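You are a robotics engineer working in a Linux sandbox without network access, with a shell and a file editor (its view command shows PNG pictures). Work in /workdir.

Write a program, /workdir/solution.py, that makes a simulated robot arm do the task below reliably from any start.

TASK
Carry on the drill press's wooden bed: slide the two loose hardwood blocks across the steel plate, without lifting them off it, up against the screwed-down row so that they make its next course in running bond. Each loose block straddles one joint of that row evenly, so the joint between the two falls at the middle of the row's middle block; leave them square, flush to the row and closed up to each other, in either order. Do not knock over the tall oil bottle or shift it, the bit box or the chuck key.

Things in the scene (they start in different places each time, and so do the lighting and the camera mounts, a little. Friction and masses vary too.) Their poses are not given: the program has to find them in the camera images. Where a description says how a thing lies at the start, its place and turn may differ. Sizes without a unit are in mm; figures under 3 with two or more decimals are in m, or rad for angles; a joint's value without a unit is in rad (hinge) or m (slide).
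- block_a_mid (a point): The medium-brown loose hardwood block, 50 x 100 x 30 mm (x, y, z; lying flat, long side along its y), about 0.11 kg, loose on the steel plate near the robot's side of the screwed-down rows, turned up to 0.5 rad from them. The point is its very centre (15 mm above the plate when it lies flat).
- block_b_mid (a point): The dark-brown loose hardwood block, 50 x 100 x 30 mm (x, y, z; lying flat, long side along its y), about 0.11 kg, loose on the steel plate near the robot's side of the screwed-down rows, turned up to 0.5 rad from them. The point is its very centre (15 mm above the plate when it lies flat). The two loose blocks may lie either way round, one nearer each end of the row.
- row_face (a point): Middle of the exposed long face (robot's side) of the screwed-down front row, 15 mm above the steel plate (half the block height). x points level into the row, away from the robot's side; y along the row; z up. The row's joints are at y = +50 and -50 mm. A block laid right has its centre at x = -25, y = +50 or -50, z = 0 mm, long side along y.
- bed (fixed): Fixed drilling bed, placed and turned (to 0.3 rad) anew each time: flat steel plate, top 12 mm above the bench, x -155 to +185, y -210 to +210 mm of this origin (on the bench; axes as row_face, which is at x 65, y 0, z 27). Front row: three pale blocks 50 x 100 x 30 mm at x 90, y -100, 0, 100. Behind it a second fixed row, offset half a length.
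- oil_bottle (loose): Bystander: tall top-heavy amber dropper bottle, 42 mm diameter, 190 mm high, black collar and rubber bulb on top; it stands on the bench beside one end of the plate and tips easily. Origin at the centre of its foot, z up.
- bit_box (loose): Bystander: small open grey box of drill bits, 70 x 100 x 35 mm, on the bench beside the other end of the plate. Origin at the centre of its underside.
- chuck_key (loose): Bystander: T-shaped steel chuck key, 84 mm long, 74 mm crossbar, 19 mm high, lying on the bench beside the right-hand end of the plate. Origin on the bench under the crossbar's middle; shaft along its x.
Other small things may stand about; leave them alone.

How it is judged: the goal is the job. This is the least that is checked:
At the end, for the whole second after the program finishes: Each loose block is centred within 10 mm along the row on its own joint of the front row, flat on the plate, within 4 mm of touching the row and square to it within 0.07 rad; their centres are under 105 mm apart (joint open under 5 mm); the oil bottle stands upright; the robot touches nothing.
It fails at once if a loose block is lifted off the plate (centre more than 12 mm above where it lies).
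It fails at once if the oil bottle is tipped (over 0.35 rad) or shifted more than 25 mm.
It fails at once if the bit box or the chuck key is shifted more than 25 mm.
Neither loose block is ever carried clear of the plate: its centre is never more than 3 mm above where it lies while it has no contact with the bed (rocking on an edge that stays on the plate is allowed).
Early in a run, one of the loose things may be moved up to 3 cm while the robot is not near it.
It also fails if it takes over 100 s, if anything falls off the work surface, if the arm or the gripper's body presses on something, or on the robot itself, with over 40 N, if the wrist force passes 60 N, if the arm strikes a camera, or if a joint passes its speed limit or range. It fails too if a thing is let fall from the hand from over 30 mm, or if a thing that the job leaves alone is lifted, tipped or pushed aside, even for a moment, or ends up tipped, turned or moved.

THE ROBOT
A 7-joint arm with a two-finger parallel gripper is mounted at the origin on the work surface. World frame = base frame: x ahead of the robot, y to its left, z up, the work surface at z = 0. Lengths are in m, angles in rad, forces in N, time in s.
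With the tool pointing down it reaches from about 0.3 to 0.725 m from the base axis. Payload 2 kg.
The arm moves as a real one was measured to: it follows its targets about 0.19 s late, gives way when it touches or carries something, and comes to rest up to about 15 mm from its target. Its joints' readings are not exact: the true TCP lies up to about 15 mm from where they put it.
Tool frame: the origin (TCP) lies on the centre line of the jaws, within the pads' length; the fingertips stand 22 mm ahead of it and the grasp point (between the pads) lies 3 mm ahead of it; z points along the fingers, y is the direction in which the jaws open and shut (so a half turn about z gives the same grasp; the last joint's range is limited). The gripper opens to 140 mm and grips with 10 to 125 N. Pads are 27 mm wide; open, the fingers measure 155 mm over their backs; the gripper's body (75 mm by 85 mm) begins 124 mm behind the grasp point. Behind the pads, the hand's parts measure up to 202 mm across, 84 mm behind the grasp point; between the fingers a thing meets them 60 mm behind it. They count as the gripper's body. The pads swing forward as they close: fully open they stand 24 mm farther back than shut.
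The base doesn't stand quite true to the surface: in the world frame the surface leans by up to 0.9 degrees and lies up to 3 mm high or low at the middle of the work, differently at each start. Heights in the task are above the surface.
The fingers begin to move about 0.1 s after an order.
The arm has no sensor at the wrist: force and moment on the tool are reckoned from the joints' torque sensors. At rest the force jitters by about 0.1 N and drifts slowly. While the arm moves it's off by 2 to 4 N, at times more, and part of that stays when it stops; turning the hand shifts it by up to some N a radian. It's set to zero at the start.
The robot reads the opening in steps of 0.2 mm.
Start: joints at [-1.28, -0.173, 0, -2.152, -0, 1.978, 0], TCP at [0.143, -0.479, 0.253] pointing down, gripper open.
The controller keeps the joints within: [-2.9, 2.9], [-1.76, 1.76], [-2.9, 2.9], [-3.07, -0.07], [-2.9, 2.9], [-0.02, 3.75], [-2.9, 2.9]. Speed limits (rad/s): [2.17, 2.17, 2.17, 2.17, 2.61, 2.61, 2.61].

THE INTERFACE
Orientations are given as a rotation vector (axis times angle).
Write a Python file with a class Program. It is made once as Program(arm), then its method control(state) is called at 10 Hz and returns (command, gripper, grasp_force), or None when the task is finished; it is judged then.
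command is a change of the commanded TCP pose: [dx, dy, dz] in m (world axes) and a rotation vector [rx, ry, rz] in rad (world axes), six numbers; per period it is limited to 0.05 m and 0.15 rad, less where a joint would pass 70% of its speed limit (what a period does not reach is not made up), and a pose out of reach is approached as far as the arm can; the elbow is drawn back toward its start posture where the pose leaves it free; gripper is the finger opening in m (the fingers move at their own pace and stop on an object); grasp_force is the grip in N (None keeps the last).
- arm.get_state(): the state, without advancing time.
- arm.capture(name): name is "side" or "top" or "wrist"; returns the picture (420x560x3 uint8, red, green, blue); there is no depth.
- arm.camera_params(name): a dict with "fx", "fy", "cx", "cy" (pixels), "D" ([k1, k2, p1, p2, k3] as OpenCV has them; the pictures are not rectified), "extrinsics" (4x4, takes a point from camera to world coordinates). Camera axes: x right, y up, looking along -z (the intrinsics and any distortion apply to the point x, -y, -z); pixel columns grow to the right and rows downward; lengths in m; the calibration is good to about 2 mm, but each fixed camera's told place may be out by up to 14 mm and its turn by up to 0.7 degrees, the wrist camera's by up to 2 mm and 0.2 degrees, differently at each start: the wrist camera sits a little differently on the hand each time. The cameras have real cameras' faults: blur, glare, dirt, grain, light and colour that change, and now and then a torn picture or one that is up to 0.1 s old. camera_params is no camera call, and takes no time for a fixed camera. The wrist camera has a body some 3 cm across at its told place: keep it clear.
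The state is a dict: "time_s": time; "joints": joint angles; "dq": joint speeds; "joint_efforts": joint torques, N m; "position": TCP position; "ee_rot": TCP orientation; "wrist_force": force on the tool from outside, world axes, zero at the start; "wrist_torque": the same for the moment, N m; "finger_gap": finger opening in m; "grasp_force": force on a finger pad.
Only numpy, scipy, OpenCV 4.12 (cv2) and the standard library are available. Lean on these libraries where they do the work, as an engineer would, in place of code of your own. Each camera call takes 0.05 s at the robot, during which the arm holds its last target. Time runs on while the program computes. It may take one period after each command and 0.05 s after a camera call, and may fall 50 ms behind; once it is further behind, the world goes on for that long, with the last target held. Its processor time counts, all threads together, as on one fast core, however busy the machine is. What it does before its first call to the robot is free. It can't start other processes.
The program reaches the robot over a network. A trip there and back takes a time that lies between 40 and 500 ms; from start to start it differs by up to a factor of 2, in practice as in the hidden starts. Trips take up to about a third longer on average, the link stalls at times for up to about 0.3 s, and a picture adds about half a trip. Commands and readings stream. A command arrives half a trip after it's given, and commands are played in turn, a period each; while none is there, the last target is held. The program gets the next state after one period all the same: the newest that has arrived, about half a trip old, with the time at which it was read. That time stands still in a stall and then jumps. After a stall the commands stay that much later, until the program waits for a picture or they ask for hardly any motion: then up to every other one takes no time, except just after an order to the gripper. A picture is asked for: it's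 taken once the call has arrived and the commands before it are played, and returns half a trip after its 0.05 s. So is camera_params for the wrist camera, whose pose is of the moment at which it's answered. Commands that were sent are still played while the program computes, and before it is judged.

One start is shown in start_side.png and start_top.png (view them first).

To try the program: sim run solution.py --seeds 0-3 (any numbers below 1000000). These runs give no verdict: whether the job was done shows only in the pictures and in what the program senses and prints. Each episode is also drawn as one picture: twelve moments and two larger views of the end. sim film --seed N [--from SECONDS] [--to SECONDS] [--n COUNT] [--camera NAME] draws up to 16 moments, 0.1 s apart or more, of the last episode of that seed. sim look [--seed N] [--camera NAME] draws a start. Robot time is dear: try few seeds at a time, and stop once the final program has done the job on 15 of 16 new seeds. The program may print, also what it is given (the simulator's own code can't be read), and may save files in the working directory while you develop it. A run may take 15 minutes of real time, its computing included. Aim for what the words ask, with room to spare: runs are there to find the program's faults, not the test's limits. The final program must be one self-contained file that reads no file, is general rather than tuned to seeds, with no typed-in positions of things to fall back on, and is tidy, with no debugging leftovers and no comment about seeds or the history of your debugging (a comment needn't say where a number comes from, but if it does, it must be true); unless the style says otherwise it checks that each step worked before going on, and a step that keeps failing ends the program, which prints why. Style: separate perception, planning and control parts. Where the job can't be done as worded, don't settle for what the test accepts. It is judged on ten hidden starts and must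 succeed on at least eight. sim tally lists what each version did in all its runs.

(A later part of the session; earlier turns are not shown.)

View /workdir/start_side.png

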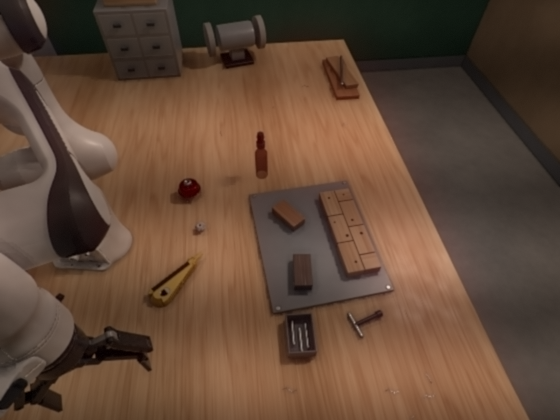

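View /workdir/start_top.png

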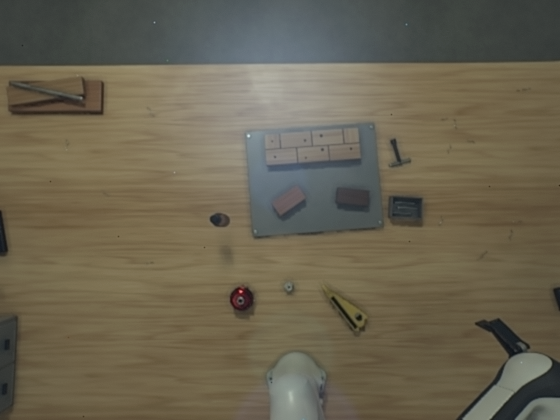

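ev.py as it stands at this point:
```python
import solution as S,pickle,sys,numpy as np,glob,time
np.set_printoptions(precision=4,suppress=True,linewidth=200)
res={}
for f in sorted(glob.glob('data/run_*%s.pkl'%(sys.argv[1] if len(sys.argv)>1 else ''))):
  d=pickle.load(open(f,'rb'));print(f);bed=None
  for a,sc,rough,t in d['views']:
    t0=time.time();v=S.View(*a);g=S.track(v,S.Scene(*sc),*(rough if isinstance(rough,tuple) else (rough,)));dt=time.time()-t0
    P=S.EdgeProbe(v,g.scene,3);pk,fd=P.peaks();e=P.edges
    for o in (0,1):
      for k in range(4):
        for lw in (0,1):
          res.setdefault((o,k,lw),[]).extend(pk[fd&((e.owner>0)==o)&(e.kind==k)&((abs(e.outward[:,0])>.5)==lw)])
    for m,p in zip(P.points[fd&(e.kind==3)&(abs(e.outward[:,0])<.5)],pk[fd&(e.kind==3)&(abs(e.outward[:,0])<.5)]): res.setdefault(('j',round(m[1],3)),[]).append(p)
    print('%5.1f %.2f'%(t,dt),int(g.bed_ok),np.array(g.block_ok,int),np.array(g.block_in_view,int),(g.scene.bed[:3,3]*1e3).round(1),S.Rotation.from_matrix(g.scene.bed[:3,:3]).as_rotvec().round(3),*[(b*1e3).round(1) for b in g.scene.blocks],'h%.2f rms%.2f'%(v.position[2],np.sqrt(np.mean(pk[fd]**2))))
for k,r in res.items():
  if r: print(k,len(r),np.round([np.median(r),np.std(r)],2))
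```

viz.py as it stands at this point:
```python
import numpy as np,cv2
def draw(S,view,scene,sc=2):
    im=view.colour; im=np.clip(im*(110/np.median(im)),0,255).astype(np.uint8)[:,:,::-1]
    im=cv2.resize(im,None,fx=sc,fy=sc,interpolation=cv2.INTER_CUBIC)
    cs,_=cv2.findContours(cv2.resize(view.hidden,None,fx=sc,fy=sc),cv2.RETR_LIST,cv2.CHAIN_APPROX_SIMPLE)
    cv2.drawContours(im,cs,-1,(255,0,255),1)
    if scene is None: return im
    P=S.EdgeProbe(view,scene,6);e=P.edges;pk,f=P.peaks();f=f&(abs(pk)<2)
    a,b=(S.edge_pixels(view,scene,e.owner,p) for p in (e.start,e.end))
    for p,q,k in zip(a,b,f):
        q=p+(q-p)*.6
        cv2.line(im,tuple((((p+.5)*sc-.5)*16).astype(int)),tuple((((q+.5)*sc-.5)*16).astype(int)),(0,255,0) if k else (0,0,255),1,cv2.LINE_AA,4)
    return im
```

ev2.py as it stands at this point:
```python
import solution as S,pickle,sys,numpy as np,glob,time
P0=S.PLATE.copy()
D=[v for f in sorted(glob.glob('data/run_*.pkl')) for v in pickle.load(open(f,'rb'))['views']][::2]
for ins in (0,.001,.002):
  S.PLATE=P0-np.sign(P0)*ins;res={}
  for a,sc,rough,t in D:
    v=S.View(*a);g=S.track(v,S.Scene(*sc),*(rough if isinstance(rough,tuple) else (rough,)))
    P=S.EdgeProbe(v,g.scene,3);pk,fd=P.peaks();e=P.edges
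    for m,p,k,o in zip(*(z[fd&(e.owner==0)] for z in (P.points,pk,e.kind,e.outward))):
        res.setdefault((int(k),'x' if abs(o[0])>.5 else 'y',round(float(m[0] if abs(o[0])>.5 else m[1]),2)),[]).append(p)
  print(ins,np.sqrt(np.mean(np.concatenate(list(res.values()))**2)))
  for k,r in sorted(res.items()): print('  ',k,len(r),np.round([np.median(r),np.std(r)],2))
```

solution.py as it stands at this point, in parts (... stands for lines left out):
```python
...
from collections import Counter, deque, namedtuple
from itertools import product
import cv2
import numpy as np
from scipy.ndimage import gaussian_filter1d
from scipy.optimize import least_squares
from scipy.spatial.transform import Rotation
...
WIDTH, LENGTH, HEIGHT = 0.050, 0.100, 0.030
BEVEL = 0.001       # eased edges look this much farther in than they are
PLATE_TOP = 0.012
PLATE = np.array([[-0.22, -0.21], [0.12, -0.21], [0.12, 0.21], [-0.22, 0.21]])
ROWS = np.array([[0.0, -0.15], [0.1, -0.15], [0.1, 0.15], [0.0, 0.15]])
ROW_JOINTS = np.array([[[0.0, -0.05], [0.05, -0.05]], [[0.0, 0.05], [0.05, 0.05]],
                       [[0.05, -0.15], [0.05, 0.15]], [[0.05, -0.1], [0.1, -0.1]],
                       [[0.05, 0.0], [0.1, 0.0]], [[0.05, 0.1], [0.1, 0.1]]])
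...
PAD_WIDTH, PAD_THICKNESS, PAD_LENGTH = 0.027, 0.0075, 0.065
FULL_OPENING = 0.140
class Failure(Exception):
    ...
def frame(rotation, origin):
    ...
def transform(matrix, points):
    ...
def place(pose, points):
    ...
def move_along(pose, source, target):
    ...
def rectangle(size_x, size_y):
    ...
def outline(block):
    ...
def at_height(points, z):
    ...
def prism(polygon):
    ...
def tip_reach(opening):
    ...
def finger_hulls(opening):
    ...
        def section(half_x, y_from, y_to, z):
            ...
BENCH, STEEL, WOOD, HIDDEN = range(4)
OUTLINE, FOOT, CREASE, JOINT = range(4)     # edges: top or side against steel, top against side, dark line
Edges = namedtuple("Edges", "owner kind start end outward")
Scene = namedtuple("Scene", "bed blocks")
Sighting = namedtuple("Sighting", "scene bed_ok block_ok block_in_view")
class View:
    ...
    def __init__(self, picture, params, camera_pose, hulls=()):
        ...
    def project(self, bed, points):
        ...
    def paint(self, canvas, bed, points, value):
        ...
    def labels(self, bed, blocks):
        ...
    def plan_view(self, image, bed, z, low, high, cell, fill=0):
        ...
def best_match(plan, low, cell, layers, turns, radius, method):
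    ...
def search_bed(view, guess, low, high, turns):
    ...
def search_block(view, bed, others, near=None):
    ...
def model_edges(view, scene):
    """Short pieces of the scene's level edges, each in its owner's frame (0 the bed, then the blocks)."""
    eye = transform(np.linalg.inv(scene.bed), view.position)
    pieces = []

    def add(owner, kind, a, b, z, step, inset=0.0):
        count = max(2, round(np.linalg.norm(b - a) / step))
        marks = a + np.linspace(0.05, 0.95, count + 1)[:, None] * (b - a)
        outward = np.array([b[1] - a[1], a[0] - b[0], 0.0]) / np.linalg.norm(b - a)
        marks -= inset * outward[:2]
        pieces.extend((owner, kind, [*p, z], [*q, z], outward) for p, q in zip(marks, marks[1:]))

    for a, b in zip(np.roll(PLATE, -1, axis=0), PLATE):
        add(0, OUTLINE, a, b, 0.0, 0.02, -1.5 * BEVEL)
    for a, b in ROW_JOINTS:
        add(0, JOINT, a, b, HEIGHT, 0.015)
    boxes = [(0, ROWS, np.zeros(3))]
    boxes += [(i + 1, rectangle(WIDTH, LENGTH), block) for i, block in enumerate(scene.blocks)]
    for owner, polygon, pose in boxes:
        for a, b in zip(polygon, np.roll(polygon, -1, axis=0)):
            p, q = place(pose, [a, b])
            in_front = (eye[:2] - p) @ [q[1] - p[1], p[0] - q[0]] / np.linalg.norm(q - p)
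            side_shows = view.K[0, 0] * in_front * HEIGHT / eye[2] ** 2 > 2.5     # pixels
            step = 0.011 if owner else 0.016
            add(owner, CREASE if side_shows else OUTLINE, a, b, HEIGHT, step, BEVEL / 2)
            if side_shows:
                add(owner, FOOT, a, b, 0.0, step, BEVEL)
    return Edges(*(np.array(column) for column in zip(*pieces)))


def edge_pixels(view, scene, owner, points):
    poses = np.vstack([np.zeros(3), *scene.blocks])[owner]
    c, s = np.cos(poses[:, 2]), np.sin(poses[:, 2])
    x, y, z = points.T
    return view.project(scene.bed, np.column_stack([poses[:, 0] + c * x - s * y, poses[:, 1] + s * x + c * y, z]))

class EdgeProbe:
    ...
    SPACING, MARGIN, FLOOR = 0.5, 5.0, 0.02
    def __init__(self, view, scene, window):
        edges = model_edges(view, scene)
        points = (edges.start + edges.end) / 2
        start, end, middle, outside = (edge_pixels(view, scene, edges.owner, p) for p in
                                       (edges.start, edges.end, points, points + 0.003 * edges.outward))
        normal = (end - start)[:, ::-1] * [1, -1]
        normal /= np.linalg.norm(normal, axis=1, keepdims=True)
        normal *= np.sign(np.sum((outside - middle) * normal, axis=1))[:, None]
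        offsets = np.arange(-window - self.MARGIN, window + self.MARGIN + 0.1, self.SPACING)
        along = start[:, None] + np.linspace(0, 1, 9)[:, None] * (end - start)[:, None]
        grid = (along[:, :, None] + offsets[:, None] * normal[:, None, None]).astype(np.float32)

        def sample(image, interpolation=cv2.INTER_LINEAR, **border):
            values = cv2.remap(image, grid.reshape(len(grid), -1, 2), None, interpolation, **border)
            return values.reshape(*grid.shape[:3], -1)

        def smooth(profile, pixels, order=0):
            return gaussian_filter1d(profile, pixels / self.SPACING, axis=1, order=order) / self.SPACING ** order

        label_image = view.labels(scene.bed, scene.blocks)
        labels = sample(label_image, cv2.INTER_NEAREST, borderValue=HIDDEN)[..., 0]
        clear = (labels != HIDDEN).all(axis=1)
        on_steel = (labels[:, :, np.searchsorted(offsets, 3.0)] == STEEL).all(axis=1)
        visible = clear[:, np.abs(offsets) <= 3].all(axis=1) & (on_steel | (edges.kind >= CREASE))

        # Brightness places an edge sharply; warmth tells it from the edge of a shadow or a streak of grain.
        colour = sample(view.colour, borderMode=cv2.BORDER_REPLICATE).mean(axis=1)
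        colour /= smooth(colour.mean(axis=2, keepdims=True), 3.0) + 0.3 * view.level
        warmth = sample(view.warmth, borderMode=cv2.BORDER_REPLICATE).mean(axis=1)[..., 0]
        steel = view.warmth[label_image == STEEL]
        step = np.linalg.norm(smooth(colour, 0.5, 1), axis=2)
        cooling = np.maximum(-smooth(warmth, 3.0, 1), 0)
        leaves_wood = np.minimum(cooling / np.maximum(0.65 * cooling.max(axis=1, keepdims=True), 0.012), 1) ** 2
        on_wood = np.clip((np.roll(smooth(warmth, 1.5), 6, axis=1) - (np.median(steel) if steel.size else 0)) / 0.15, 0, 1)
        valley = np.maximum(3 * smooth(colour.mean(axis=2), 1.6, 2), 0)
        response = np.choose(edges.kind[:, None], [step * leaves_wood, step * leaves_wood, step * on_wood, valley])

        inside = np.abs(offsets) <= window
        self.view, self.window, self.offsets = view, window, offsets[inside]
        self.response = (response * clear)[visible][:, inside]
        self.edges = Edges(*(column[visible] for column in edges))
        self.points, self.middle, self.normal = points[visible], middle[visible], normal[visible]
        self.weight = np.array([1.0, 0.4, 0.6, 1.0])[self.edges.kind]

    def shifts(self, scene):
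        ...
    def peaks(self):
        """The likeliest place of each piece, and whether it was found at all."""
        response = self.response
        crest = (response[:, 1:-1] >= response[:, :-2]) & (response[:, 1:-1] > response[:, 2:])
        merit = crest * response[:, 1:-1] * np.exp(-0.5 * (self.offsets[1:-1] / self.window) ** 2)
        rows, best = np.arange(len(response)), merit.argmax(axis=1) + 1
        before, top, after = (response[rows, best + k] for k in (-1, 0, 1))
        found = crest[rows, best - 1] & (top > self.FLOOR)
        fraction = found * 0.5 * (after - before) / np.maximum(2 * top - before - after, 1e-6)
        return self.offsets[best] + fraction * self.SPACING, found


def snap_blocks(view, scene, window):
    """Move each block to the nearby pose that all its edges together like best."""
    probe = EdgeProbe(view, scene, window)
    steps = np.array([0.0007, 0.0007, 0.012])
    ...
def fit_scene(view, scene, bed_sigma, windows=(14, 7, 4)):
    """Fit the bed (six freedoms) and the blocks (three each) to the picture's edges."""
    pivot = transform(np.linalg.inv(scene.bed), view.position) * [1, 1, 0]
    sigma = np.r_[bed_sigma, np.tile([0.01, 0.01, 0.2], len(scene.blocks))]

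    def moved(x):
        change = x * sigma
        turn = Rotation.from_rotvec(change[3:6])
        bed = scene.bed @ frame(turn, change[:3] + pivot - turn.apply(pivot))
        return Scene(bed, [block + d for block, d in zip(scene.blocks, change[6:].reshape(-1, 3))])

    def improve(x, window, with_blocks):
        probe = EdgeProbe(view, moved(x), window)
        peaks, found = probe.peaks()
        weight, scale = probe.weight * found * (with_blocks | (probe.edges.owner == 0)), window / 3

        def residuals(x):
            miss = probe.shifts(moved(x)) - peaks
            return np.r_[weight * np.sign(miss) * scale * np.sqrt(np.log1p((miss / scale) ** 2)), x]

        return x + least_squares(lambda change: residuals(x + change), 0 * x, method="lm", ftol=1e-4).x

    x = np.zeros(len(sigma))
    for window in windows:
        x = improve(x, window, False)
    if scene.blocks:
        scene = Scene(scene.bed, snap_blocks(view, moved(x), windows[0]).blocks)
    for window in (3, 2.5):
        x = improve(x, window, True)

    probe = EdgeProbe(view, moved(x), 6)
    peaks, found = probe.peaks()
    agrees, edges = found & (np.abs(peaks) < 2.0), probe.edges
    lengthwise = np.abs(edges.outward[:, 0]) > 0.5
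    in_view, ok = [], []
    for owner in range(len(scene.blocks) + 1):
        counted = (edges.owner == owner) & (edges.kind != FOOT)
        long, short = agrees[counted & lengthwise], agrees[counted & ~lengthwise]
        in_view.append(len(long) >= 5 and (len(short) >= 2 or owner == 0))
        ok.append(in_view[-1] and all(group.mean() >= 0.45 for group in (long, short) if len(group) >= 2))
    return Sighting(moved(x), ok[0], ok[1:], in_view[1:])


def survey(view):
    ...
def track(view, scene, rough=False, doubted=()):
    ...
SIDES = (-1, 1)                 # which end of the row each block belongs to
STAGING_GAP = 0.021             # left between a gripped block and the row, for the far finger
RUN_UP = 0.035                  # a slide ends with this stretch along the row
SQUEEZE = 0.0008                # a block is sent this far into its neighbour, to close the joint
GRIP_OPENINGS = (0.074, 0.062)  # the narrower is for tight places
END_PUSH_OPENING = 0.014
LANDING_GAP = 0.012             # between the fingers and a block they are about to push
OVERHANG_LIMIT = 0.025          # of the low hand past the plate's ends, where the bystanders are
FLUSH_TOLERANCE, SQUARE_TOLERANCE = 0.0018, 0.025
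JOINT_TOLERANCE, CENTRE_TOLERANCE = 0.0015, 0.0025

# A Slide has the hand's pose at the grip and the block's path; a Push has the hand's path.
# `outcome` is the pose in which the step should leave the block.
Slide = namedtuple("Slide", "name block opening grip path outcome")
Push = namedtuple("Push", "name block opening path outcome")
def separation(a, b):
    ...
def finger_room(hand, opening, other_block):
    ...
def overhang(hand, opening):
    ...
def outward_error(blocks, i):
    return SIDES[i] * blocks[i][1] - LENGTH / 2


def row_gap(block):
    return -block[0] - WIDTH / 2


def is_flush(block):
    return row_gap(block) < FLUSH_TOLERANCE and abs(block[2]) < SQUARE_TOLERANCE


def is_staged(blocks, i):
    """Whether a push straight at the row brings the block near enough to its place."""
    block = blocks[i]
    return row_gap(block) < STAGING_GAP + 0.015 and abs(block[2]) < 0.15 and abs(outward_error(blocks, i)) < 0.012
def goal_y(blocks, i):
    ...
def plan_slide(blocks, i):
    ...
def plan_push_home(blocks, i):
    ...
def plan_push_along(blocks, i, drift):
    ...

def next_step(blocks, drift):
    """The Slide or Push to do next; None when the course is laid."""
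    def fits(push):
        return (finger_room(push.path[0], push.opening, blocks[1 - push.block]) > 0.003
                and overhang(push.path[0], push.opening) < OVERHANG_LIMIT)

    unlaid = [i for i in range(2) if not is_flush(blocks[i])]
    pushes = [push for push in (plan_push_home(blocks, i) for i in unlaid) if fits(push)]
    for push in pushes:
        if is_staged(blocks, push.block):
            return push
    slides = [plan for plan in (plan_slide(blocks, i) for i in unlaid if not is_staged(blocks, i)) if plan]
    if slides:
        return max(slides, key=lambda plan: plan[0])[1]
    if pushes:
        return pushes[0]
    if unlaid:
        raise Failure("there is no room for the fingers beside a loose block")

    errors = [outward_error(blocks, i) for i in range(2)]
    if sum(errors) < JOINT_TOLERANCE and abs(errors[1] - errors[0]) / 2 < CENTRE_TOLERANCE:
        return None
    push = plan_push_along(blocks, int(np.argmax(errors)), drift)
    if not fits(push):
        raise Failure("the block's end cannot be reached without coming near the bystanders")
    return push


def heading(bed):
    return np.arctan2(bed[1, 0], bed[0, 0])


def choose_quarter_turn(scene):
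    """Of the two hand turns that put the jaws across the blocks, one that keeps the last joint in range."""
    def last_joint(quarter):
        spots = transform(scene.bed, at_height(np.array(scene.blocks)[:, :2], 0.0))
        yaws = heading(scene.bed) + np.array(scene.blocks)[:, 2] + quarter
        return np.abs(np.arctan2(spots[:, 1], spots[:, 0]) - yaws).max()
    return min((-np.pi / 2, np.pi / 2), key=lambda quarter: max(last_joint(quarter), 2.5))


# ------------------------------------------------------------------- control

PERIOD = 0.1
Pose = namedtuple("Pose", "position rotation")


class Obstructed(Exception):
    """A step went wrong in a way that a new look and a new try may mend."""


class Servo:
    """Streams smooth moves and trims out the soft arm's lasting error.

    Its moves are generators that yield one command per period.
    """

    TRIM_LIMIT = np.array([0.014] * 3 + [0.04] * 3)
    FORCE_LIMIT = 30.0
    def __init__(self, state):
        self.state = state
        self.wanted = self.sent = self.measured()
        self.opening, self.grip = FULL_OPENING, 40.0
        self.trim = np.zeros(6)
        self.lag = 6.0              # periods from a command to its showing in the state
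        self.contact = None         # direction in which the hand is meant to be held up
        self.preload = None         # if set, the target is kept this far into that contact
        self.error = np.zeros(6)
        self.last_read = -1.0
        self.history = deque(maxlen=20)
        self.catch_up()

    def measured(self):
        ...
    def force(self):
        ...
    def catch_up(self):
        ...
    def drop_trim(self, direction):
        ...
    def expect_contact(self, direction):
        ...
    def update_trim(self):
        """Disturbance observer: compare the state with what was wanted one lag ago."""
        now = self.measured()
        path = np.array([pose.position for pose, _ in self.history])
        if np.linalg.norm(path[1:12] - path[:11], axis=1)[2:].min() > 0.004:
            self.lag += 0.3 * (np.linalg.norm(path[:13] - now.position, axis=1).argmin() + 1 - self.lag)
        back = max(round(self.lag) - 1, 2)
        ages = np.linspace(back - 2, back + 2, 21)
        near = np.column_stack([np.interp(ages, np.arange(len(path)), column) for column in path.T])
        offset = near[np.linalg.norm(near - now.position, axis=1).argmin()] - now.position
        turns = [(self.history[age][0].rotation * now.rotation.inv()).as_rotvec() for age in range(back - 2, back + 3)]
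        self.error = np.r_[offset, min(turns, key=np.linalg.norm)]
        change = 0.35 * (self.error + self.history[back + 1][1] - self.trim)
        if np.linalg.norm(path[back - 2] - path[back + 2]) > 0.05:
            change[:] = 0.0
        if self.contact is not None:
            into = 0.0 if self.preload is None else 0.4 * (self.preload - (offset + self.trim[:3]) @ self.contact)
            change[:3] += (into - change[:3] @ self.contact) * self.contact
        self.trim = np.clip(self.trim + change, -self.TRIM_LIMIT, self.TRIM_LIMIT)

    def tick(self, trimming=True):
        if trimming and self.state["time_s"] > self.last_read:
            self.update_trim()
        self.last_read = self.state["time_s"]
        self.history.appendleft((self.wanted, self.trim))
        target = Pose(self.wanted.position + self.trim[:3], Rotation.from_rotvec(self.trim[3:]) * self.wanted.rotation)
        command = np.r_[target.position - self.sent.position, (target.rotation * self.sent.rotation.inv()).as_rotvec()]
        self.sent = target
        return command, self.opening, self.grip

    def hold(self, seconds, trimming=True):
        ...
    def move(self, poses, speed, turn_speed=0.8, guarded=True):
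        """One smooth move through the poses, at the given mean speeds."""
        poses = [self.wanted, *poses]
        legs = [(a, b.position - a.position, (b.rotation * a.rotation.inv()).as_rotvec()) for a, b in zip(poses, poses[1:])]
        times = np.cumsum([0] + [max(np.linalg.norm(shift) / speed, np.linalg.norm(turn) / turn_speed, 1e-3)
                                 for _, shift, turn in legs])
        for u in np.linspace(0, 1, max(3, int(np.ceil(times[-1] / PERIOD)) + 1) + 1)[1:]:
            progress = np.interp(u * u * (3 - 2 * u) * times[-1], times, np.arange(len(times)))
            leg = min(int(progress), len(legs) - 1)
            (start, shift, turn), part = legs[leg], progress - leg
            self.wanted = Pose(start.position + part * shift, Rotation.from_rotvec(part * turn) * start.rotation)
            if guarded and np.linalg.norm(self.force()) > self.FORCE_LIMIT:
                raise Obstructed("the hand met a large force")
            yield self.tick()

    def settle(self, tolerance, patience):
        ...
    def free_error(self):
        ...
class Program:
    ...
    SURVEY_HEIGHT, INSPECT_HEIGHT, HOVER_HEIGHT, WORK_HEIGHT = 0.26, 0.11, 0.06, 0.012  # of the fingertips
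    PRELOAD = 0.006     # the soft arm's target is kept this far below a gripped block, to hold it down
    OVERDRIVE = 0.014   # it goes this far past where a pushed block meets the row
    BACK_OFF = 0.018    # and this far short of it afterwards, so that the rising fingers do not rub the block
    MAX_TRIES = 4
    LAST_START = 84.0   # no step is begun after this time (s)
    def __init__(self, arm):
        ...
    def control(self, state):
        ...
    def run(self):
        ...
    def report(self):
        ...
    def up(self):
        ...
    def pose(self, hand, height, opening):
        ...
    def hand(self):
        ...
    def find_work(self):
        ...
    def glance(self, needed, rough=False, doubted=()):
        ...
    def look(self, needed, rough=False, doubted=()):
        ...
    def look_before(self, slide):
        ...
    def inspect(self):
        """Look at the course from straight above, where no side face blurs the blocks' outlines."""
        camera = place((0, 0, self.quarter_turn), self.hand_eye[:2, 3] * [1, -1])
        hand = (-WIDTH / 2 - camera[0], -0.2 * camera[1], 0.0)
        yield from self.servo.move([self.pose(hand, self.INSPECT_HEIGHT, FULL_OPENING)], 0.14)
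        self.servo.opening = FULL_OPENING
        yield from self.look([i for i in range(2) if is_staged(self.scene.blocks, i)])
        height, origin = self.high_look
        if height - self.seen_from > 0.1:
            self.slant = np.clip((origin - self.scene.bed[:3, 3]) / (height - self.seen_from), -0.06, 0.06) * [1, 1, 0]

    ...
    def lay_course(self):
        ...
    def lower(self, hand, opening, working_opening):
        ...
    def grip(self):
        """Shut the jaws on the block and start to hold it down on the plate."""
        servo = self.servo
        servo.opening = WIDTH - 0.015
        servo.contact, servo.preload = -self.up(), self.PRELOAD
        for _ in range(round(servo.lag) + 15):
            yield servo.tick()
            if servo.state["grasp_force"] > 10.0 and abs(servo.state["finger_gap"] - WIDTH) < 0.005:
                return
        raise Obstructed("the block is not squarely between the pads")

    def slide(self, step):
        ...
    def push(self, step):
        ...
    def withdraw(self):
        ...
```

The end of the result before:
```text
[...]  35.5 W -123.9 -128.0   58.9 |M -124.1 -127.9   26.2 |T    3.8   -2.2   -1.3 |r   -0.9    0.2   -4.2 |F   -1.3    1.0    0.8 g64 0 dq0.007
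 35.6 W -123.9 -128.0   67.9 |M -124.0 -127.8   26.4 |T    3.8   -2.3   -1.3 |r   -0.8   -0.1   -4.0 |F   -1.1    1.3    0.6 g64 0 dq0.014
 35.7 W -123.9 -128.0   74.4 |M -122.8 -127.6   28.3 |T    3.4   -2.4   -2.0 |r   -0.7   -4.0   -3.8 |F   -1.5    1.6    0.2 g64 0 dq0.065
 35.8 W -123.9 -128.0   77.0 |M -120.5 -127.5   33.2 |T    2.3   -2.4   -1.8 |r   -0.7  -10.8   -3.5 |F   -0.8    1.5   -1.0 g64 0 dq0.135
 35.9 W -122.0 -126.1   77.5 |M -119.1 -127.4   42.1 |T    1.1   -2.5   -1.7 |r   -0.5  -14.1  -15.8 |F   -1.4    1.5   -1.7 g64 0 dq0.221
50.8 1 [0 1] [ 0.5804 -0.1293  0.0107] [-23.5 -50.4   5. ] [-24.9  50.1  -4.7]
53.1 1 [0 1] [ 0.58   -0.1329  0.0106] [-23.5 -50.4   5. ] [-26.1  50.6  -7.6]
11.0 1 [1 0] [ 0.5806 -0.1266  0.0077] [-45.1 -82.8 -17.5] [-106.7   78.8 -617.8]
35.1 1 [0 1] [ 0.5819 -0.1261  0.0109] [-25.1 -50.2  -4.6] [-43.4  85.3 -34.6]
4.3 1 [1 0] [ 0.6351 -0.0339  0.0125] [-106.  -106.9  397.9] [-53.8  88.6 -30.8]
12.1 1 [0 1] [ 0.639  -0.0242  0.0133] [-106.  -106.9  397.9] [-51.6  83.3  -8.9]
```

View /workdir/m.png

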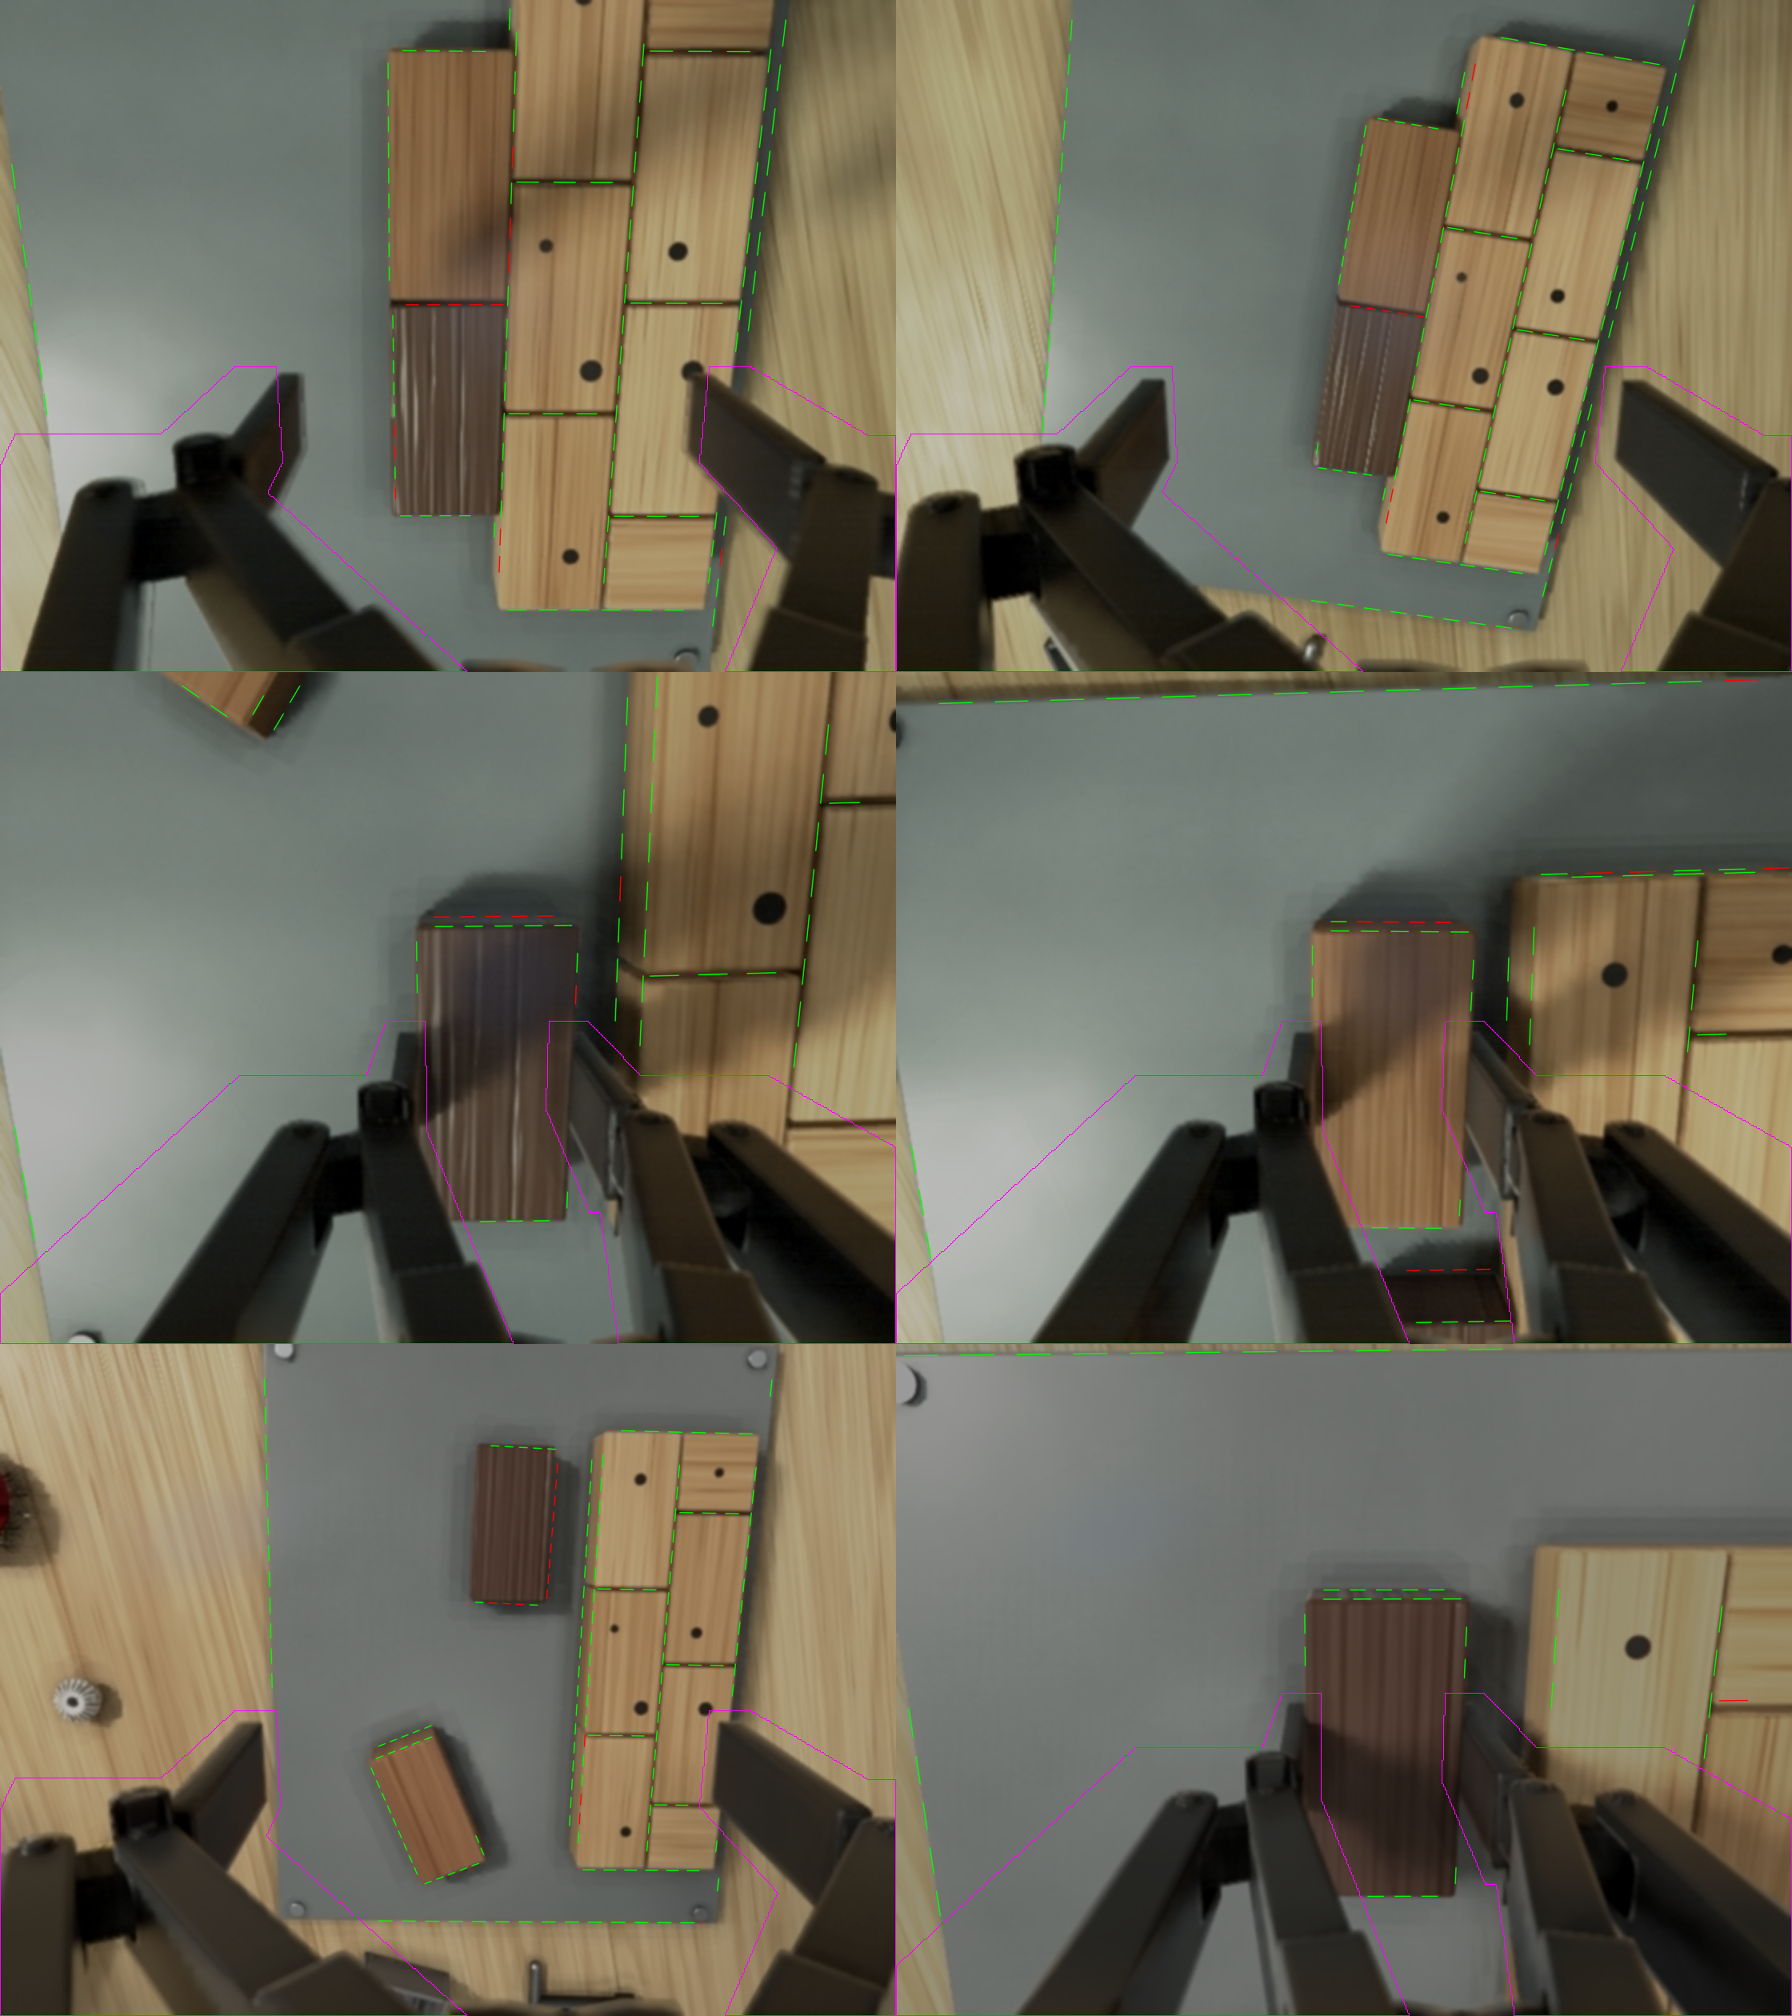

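```bash
cd /workdir; python3 - <<'E'
s=open('solution.py').read()
def rep(a,b):
    global s
    assert s.count(a)==1,(s.count(a),a)
    s=s.replace(a,b)
rep("np.searchsorted(offsets, 3.0)","np.searchsorted(offsets, self.MARGIN)")
rep('''    return Edges(*(np.array(column) for column in zip(*pieces)))


def edge_pixels(view, scene, owner, points):
    poses = np.vstack([np.zeros(3), *scene.blocks])[owner]
    c, s = np.cos(poses[:, 2]), np.sin(poses[:, 2])
    x, y, z = points.T
    return view.project(scene.bed, np.column_stack([poses[:, 0] + c * x - s * y, poses[:, 1] + s * x + c * y, z]))
''','''    edges = Edges(*(np.array(column) for column in zip(*pieces)))

    # Where wood meets wood there is a groove rather than an edge.
    beyond = on_bed(scene, edges.owner, (edges.start + edges.end) / 2 + 0.005 * edges.outward)[:, :2]
    abutting = np.zeros(len(beyond), bool)
    for _, polygon, pose in boxes:
        local = place((0, 0, -pose[2]), beyond - pose[:2])
        abutting |= ((local > polygon[0]) & (local < polygon[2])).all(axis=1)
    return Edges(*(column[~abutting | (edges.kind == JOINT)] for column in edges))


def on_bed(scene, owner, points):
    """Points given in their owners' frames, in the bed frame."""
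    poses = np.vstack([np.zeros(3), *scene.blocks])[owner]
    c, s = np.cos(poses[:, 2]), np.sin(poses[:, 2])
    x, y, z = points.T
    return np.column_stack([poses[:, 0] + c * x - s * y, poses[:, 1] + s * x + c * y, z])


def edge_pixels(view, scene, owner, points):
    return view.project(scene.bed, on_bed(scene, owner, points))
''')
rep('''        return self.offsets[best] + fraction * self.SPACING, found
''','''        return self.offsets[best] + fraction * self.SPACING, found

    def confirmed(self):
        """Which pieces show clearly where the scene puts them."""
        here = self.response[:, np.abs(self.offsets) <= 1.5].max(axis=1)
        return here > np.maximum(self.FLOOR, 0.4 * self.response.max(axis=1))
''')
rep('''    peaks, found = probe.peaks()
    agrees, edges = found & (np.abs(peaks) < 2.0), probe.edges
''','''    agrees, edges = probe.confirmed(), probe.edges
''')
rep('''def is_flush(block):
    return row_gap(block) < FLUSH_TOLERANCE and abs(block[2]) < SQUARE_TOLERANCE
''','''def unseated(block):
    """How far the block is from lying flush and square against the row, in tolerances."""
    worst_corner = row_gap(block) + abs(block[2]) * LENGTH / 2
    return max(row_gap(block) / FLUSH_TOLERANCE, worst_corner / CORNER_TOLERANCE, abs(block[2]) / SQUARE_TOLERANCE)
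''')
rep("FLUSH_TOLERANCE, SQUARE_TOLERANCE = 0.0018, 0.025","FLUSH_TOLERANCE, CORNER_TOLERANCE, SQUARE_TOLERANCE = 0.0018, 0.0027, 0.035")
rep("unlaid = [i for i in range(2) if not is_flush(blocks[i])]","unlaid = [i for i in range(2) if unseated(blocks[i]) > 2.5]")
a=s.index("    errors = [outward_error(blocks, i) for i in range(2)]"); b=s.index("def heading(")
s=s[:a]+'''    # Both blocks are at the row: mend the worst of what is left.
    errors = [outward_error(blocks, i) for i in range(2)]
    out_of_bond = max(sum(errors) / JOINT_TOLERANCE, abs(errors[1] - errors[0]) / 2 / CENTRE_TOLERANCE)
    faults = [(unseated(blocks[i]), plan_push_home(blocks, i)) for i in range(2)]
    faults.append((out_of_bond, plan_push_along(blocks, int(np.argmax(errors)), drift)))
    size, push = max(faults, key=lambda fault: fault[0])
    if size < 1.0:
        return None
    if not fits(push):
        raise Failure("a block cannot be pushed into place without coming near the bystanders")
    return push


'''+s[b:]
rep('''        servo.opening = WIDTH - 0.015
        servo.contact, servo.preload = -self.up(), self.PRELOAD
        for _ in range(round(servo.lag) + 15):
            yield servo.tick()
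            if servo.state["grasp_force"] > 10.0 and abs(servo.state["finger_gap"] - WIDTH) < 0.005:
''','''        servo.contact, servo.preload = -self.up(), self.PRELOAD
        for _ in range(round(servo.lag) + 22):
            servo.opening = max(servo.opening - (0.006 if servo.opening > WIDTH + 0.01 else 0.003), WIDTH - 0.015)
            yield servo.tick()
            if servo.state["grasp_force"] > 20.0 and abs(servo.state["finger_gap"] - WIDTH) < 0.005:
''')
rep('''            if guarded and np.linalg.norm(self.force()) > self.FORCE_LIMIT:
''','''            if guarded and min(self.loads) > self.FORCE_LIMIT:
''')
rep('''        if trimming and self.state["time_s"] > self.last_read:
            self.update_trim()
''','''        if self.state["time_s"] > self.last_read:
            self.loads.append(np.linalg.norm(self.force()))
            if trimming:
                self.update_trim()
''')
rep("        self.error = np.zeros(6)\n","        self.loads = deque([0.0], maxlen=2)\n")
rep("self.error = np.r_[offset","error = np.r_[offset")
rep("0.35 * (self.error +","0.35 * (error +")
rep("FORCE_LIMIT = 30.0","FORCE_LIMIT = 25.0")
rep('''        yield from self.servo.move([self.pose(hand, self.INSPECT_HEIGHT, FULL_OPENING)], 0.14)
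''','''        if overhang(self.hand(), FULL_OPENING) < 0.0:
            self.servo.opening = FULL_OPENING
        yield from self.servo.move([self.pose(hand, self.INSPECT_HEIGHT, FULL_OPENING)], 0.14)
''')
open('solution.py','w').write(s)
v=open('viz.py').read().replace("pk,f=P.peaks();f=f&(abs(pk)<2)","f=P.confirmed()");open('viz.py','w').write(v)
E
python3 ev.py | grep -v "1 \[1 1\] \[1 1\]"
cat > stress.py <<'E'
import solution as S,pickle,sys,numpy as np,glob
from multiprocessing import Pool
import cv2; cv2.setNumThreads(1)
np.set_printoptions(precision=1,suppress=True,linewidth=200)
def job(f):
  rng=np.random.default_rng(0);out=[];n=0
  for k,(a,sc,rough,t) in enumerate(pickle.load(open(f,'rb'))['views']):
    if not isinstance(rough,tuple): continue
    v=S.View(*a);g=S.track(v,S.Scene(*sc),*rough)
    for r in range(4):
      bl=[b.copy() for b in g.scene.blocks];bed=g.scene.bed@S.frame(S.Rotation.from_rotvec(rng.normal(size=3)*.004),rng.normal(size=3)*(.012 if rough[0] else .002))
      for i in range(2):
        if i in rough[1] or (rough[0] and i==r%2):
          an=rng.uniform(0,7);bl[i]+=[.03*np.cos(an),.03*np.sin(an),rng.normal()*.15]
        else: bl[i]+=rng.normal(size=3)*[.002,.003,.02]
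      h=S.track(v,S.Scene(bed,bl),*rough);n+=1
      for i in range(2):
        e=(h.scene.blocks[i]-g.scene.blocks[i])*1e3
        if g.block_ok[i] and (not h.block_ok[i] or not h.bed_ok or abs(e[:2]).max()>1.5 or abs(e[2])>25): out.append('%s:%d t%.1f %s blk%d ok%d bed%d %s at %s'%(f[-8:-4],k,t,rough,i,h.block_ok[i],h.bed_ok,e,g.scene.blocks[i]*1e3))
  return n,out
R=Pool(4).map(job,sorted(glob.glob('data/run_*.pkl')))
print(sum(r[0] for r in R));[print(l) for r in R for l in r[1]]
E
OMP_NUM_THREADS=1 python3 stress.py
```

```text
data/run_7223386882.pkl
data/run_7271847293.pkl
 23.1 0.09 1 [0 1] [0 1] [576.3 195.9  12.6] [-0.018  0.025  0.268] [-25. -50.   0.] [-130.9   86.2 -332.8] h0.28 rms0.87
data/run_7346857407.pkl
 22.6 0.09 1 [0 1] [0 1] [700.5 -37.9  10.9] [-0.027  0.03   0.161] [-25. -50.   0.] [-107.7   59.    53.4] h0.29 rms0.56
 23.1 0.09 1 [0 1] [0 1] [700.5 -37.9  11.1] [-0.027  0.03   0.161] [-25. -50.   0.] [-107.7   59.    52.3] h0.29 rms0.53
 28.4 0.09 1 [0 1] [0 1] [700.4 -37.6  10.9] [-0.028  0.03   0.161] [-26.2 -50.5  -0.4] [-107.6   58.9   53. ] h0.28 rms0.91
 28.8 0.09 1 [0 1] [0 1] [700.5 -37.6  10.9] [-0.028  0.03   0.161] [-26.2 -50.5  -0.4] [-107.7   59.    51.7] h0.28 rms0.90
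 34.1 0.09 1 [0 1] [0 1] [700.5 -37.7  11.1] [-0.029  0.029  0.162] [-26.2 -50.5  -0.6] [-107.6   59.2   51. ] h0.29 rms0.81
 34.6 0.09 1 [0 1] [0 1] [700.5 -37.7  11.1] [-0.029  0.029  0.162] [-26.2 -50.5  -0.6] [-107.6   59.2   53. ] h0.29 rms0.79
data/run_7355847658.pkl
 27.4 0.09 1 [0 1] [0 1] [ 580.6 -128.    11.9] [-0.023 -0.001 -0.291] [-25.  -53.5   0. ] [-106.9   79.5 -618.3] h0.28 rms0.87
data/run_7356099909.pkl
  6.3 0.09 1 [0 1] [0 1] [623.6 -15.6  16.7] [-0.022  0.011 -0.197] [-126.1 -130.3 -733.7] [-120.6  144.   149.5] h0.28 rms0.32
 16.0 0.09 1 [0 1] [0 1] [620.7 -18.   15.7] [-0.024  0.005 -0.2  ] [-126.1 -130.3 -733.7] [-41.2  53.7  -7.9] h0.32 rms0.71
 25.0 0.08 1 [1 0] [1 0] [620.1 -15.8  13. ] [-0.024  0.005 -0.196] [-124.1 -130.3 -749.5] [-25.  50.   0.] h0.29 rms0.76
data/run_7358056460.pkl
  6.3 0.10 1 [0 1] [0 1] [638.8 -26.7  12. ] [-0.013  0.021 -0.215] [-107.8 -107.6  392.8] [-56.4  89.   -2.5] h0.29 rms1.05
 14.8 0.09 1 [0 1] [0 1] [636.1 -28.3  11.1] [-0.016  0.02  -0.218] [-107.8 -107.6  392.8] [-44.6  49.6 -10.1] h0.32 rms0.74
 24.0 0.09 1 [1 0] [1 0] [635.  -26.5   9.7] [-0.019  0.021 -0.216] [-106.5 -107.4  398. ] [-25.  50.   0.] h0.29 rms0.78
data/run_7673379960.pkl
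 12.2 0.09 1 [1 0] [1 0] [688.4  93.5  11.5] [-0.019  0.004 -0.153] [-47.4 -85.1 -48.9] [-164.1   58.4  272.5] h0.25 rms1.33
 29.7 0.19 1 [0 1] [0 1] [690.   93.7  15.6] [-0.017  0.011 -0.149] [-25.7 -50.3  -0.2] [-165.4   58.1  267.8] h0.29 rms0.26
 36.5 0.09 1 [0 1] [0 1] [690.2  93.4  15.2] [-0.015  0.007 -0.146] [-25.7 -50.3  -0.2] [-40.3  88.9  26.6] h0.25 rms0.76
data/run_7675691009.pkl
 11.0 0.09 1 [0 0] [0 0] [ 580.5 -126.6    7.7] [-0.021  0.003 -0.283] [-46. -85.   0.] [-106.7   78.8 -617.8] h0.24 rms0.86
 29.1 0.19 1 [0 1] [0 1] [ 581.1 -127.3   11.2] [-0.013 -0.009 -0.287] [-25.1 -50.2  -4.6] [-107.    79.1 -617.6] h0.28 rms0.87
 35.1 0.09 1 [0 1] [0 1] [ 581.9 -126.1   10.8] [-0.013 -0.009 -0.286] [-25.1 -50.2  -4.6] [-42.8  85.1 -16.4] h0.24 rms1.18
data/run_7678375547.pkl
  7.3 0.21 1 [0 1] [0 1] [637.6 -27.1  12.9] [-0.015  0.014 -0.22 ] [-106.  -106.9  397.9] [-55.8  89.5   1.8] h0.29 rms0.85
 12.1 0.09 1 [0 1] [0 1] [638.8 -24.4  13.3] [-0.02   0.018 -0.207] [-106.  -106.9  397.9] [-51.5  83.5  -7.7] h0.25 rms0.63
 18.6 0.09 1 [0 1] [0 1] [636.1 -28.3  11.3] [-0.017  0.015 -0.217] [-106.  -106.9  397.9] [-46.9  50.4   7.7] h0.32 rms1.04
 28.7 0.08 1 [0 1] [0 1] [636.  -28.3  11.5] [-0.014  0.014 -0.217] [-106.  -106.9  397.9] [-24.8  50.8  -1.2] h0.32 rms0.86
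 37.4 0.09 1 [0 1] [0 1] [635.8 -28.2  11.6] [-0.014  0.012 -0.217] [-106.  -107.3  396.8] [-24.7  50.7  -1.6] h0.32 rms0.88
 39.4 0.20 1 [1 0] [1 0] [634.6 -26.4  11.1] [-0.017  0.011 -0.214] [-103.9 -107.6  401. ] [-24.7  50.7  -1.8] h0.29 rms0.66
 44.8 0.09 1 [1 0] [1 0] [635.4 -24.9  10.1] [-0.016  0.012 -0.214] [-47.5 -87.2  46.1] [-24.7  50.7  -1.8] h0.25 rms0.89
data/run_7680050518.pkl
  7.0 0.20 1 [0 1] [0 1] [623.  -14.9  19.1] [-0.024 -0.003 -0.197] [-125.5 -129.7 -738.7] [-119.9  144.   150.3] h0.29 rms0.54
 12.7 0.09 1 [0 1] [0 1] [622.1 -14.1  18.1] [-0.025 -0.004 -0.194] [-125.5 -129.7 -738.7] [-47.   89.5  -3.8] h0.25 rms0.99
 18.8 0.09 1 [0 1] [0 1] [620.4 -17.6  15.8] [-0.021 -0.001 -0.198] [-125.5 -129.7 -738.7] [-48.4  50.8  -6. ] h0.33 rms0.69
 28.6 0.09 1 [0 1] [0 1] [620.5 -17.8  15.7] [-0.02  -0.    -0.199] [-125.5 -129.7 -738.7] [-24.1  51.6   0.6] h0.32 rms0.67
 31.1 0.19 1 [1 0] [1 0] [619.8 -15.9  13.9] [-0.021 -0.002 -0.193] [-124.3 -130.1 -750.2] [-24.1  51.6   0.2] h0.29 rms0.71
 38.2 0.08 1 [0 1] [0 1] [620.5 -17.8  15.3] [-0.02   0.    -0.199] [-124.3 -130.1 -750.3] [-24.2  51.2  -4.1] h0.32 rms0.76
 40.5 0.19 1 [1 0] [1 0] [620.  -16.   13.7] [-0.021 -0.    -0.195] [-122.9 -130.5 -751.9] [-24.2  51.2  -4.5] h0.29 rms0.79
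 47.0 0.08 1 [1 0] [1 0] [620.1 -14.7  14.4] [-0.02   0.001 -0.197] [-44.7 -86.6 -35.4] [-24.2  51.2  -4.5] h0.25 rms0.88
(0, 0, 0) 833 [-0.32  0.57]
(0, 0, 1) 1545 [-0.08  0.53]
(0, 1, 0) 16 [-1.9   1.08]
(0, 1, 1) 891 [-0.58  0.61]
(0, 2, 0) 14 [0.41 0.51]
(0, 2, 1) 965 [-0.13  0.71]
(0, 3, 0) 940 [-0.01  0.5 ]
(0, 3, 1) 1378 [0.   0.19]
(1, 0, 0) 899 [-0.05  0.44]
(1, 0, 1) 2016 [-0.03  0.53]
(1, 1, 0) 344 [0.   1.07]
(1, 1, 1) 304 [-0.09  0.96]
(1, 2, 0) 346 [-0.17  0.89]
(1, 2, 1) 266 [-0.21  1.08]
('j', np.float64(-0.05)) 229 [0.2 0.3]
('j', np.float64(0.05)) 211 [-0.13  0.21]
('j', np.float64(0.0)) 189 [0.18 0.25]
('j', np.float64(0.1)) 213 [-0.33  0.48]
('j', np.float64(-0.1)) 98 [0.86 0.62]
172
9960:5 t29.7 (False, [1]) blk1 ok0 bed0 [-28.7   8.7  -0.9] at [-165.4   58.1  267.8]
9960:5 t29.7 (False, [1]) blk1 ok1 bed1 [-0.7  2.5 -0.3] at [-165.4   58.1  267.8]
9960:6 t36.5 (False, ()) blk1 ok0 bed0 [ 0.8 -0.8 -9.3] at [-40.3  88.9  26.6]
1009:4 t26.8 (False, ()) blk0 ok1 bed1 [ 0.6  0.  26.6] at [-25.1 -50.2   0.1]
1009:4 t26.8 (False, ()) blk0 ok1 bed1 [ 0.5  0.1 26.7] at [-25.1 -50.2   0.1]
1009:10 t53.1 (True, ()) blk0 ok0 bed1 [30.   0.  99.8] at [-24.1 -50.3 -10.2]
5547:0 t4.3 (True, ()) blk1 ok1 bed1 [27.1 -0.  39.1] at [-56.7  90.5  -4. ]
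5547:5 t30.7 (False, [0]) blk1 ok1 bed1 [-1.5 -0.3  6.1] at [-25.   51.3   3.7]
```

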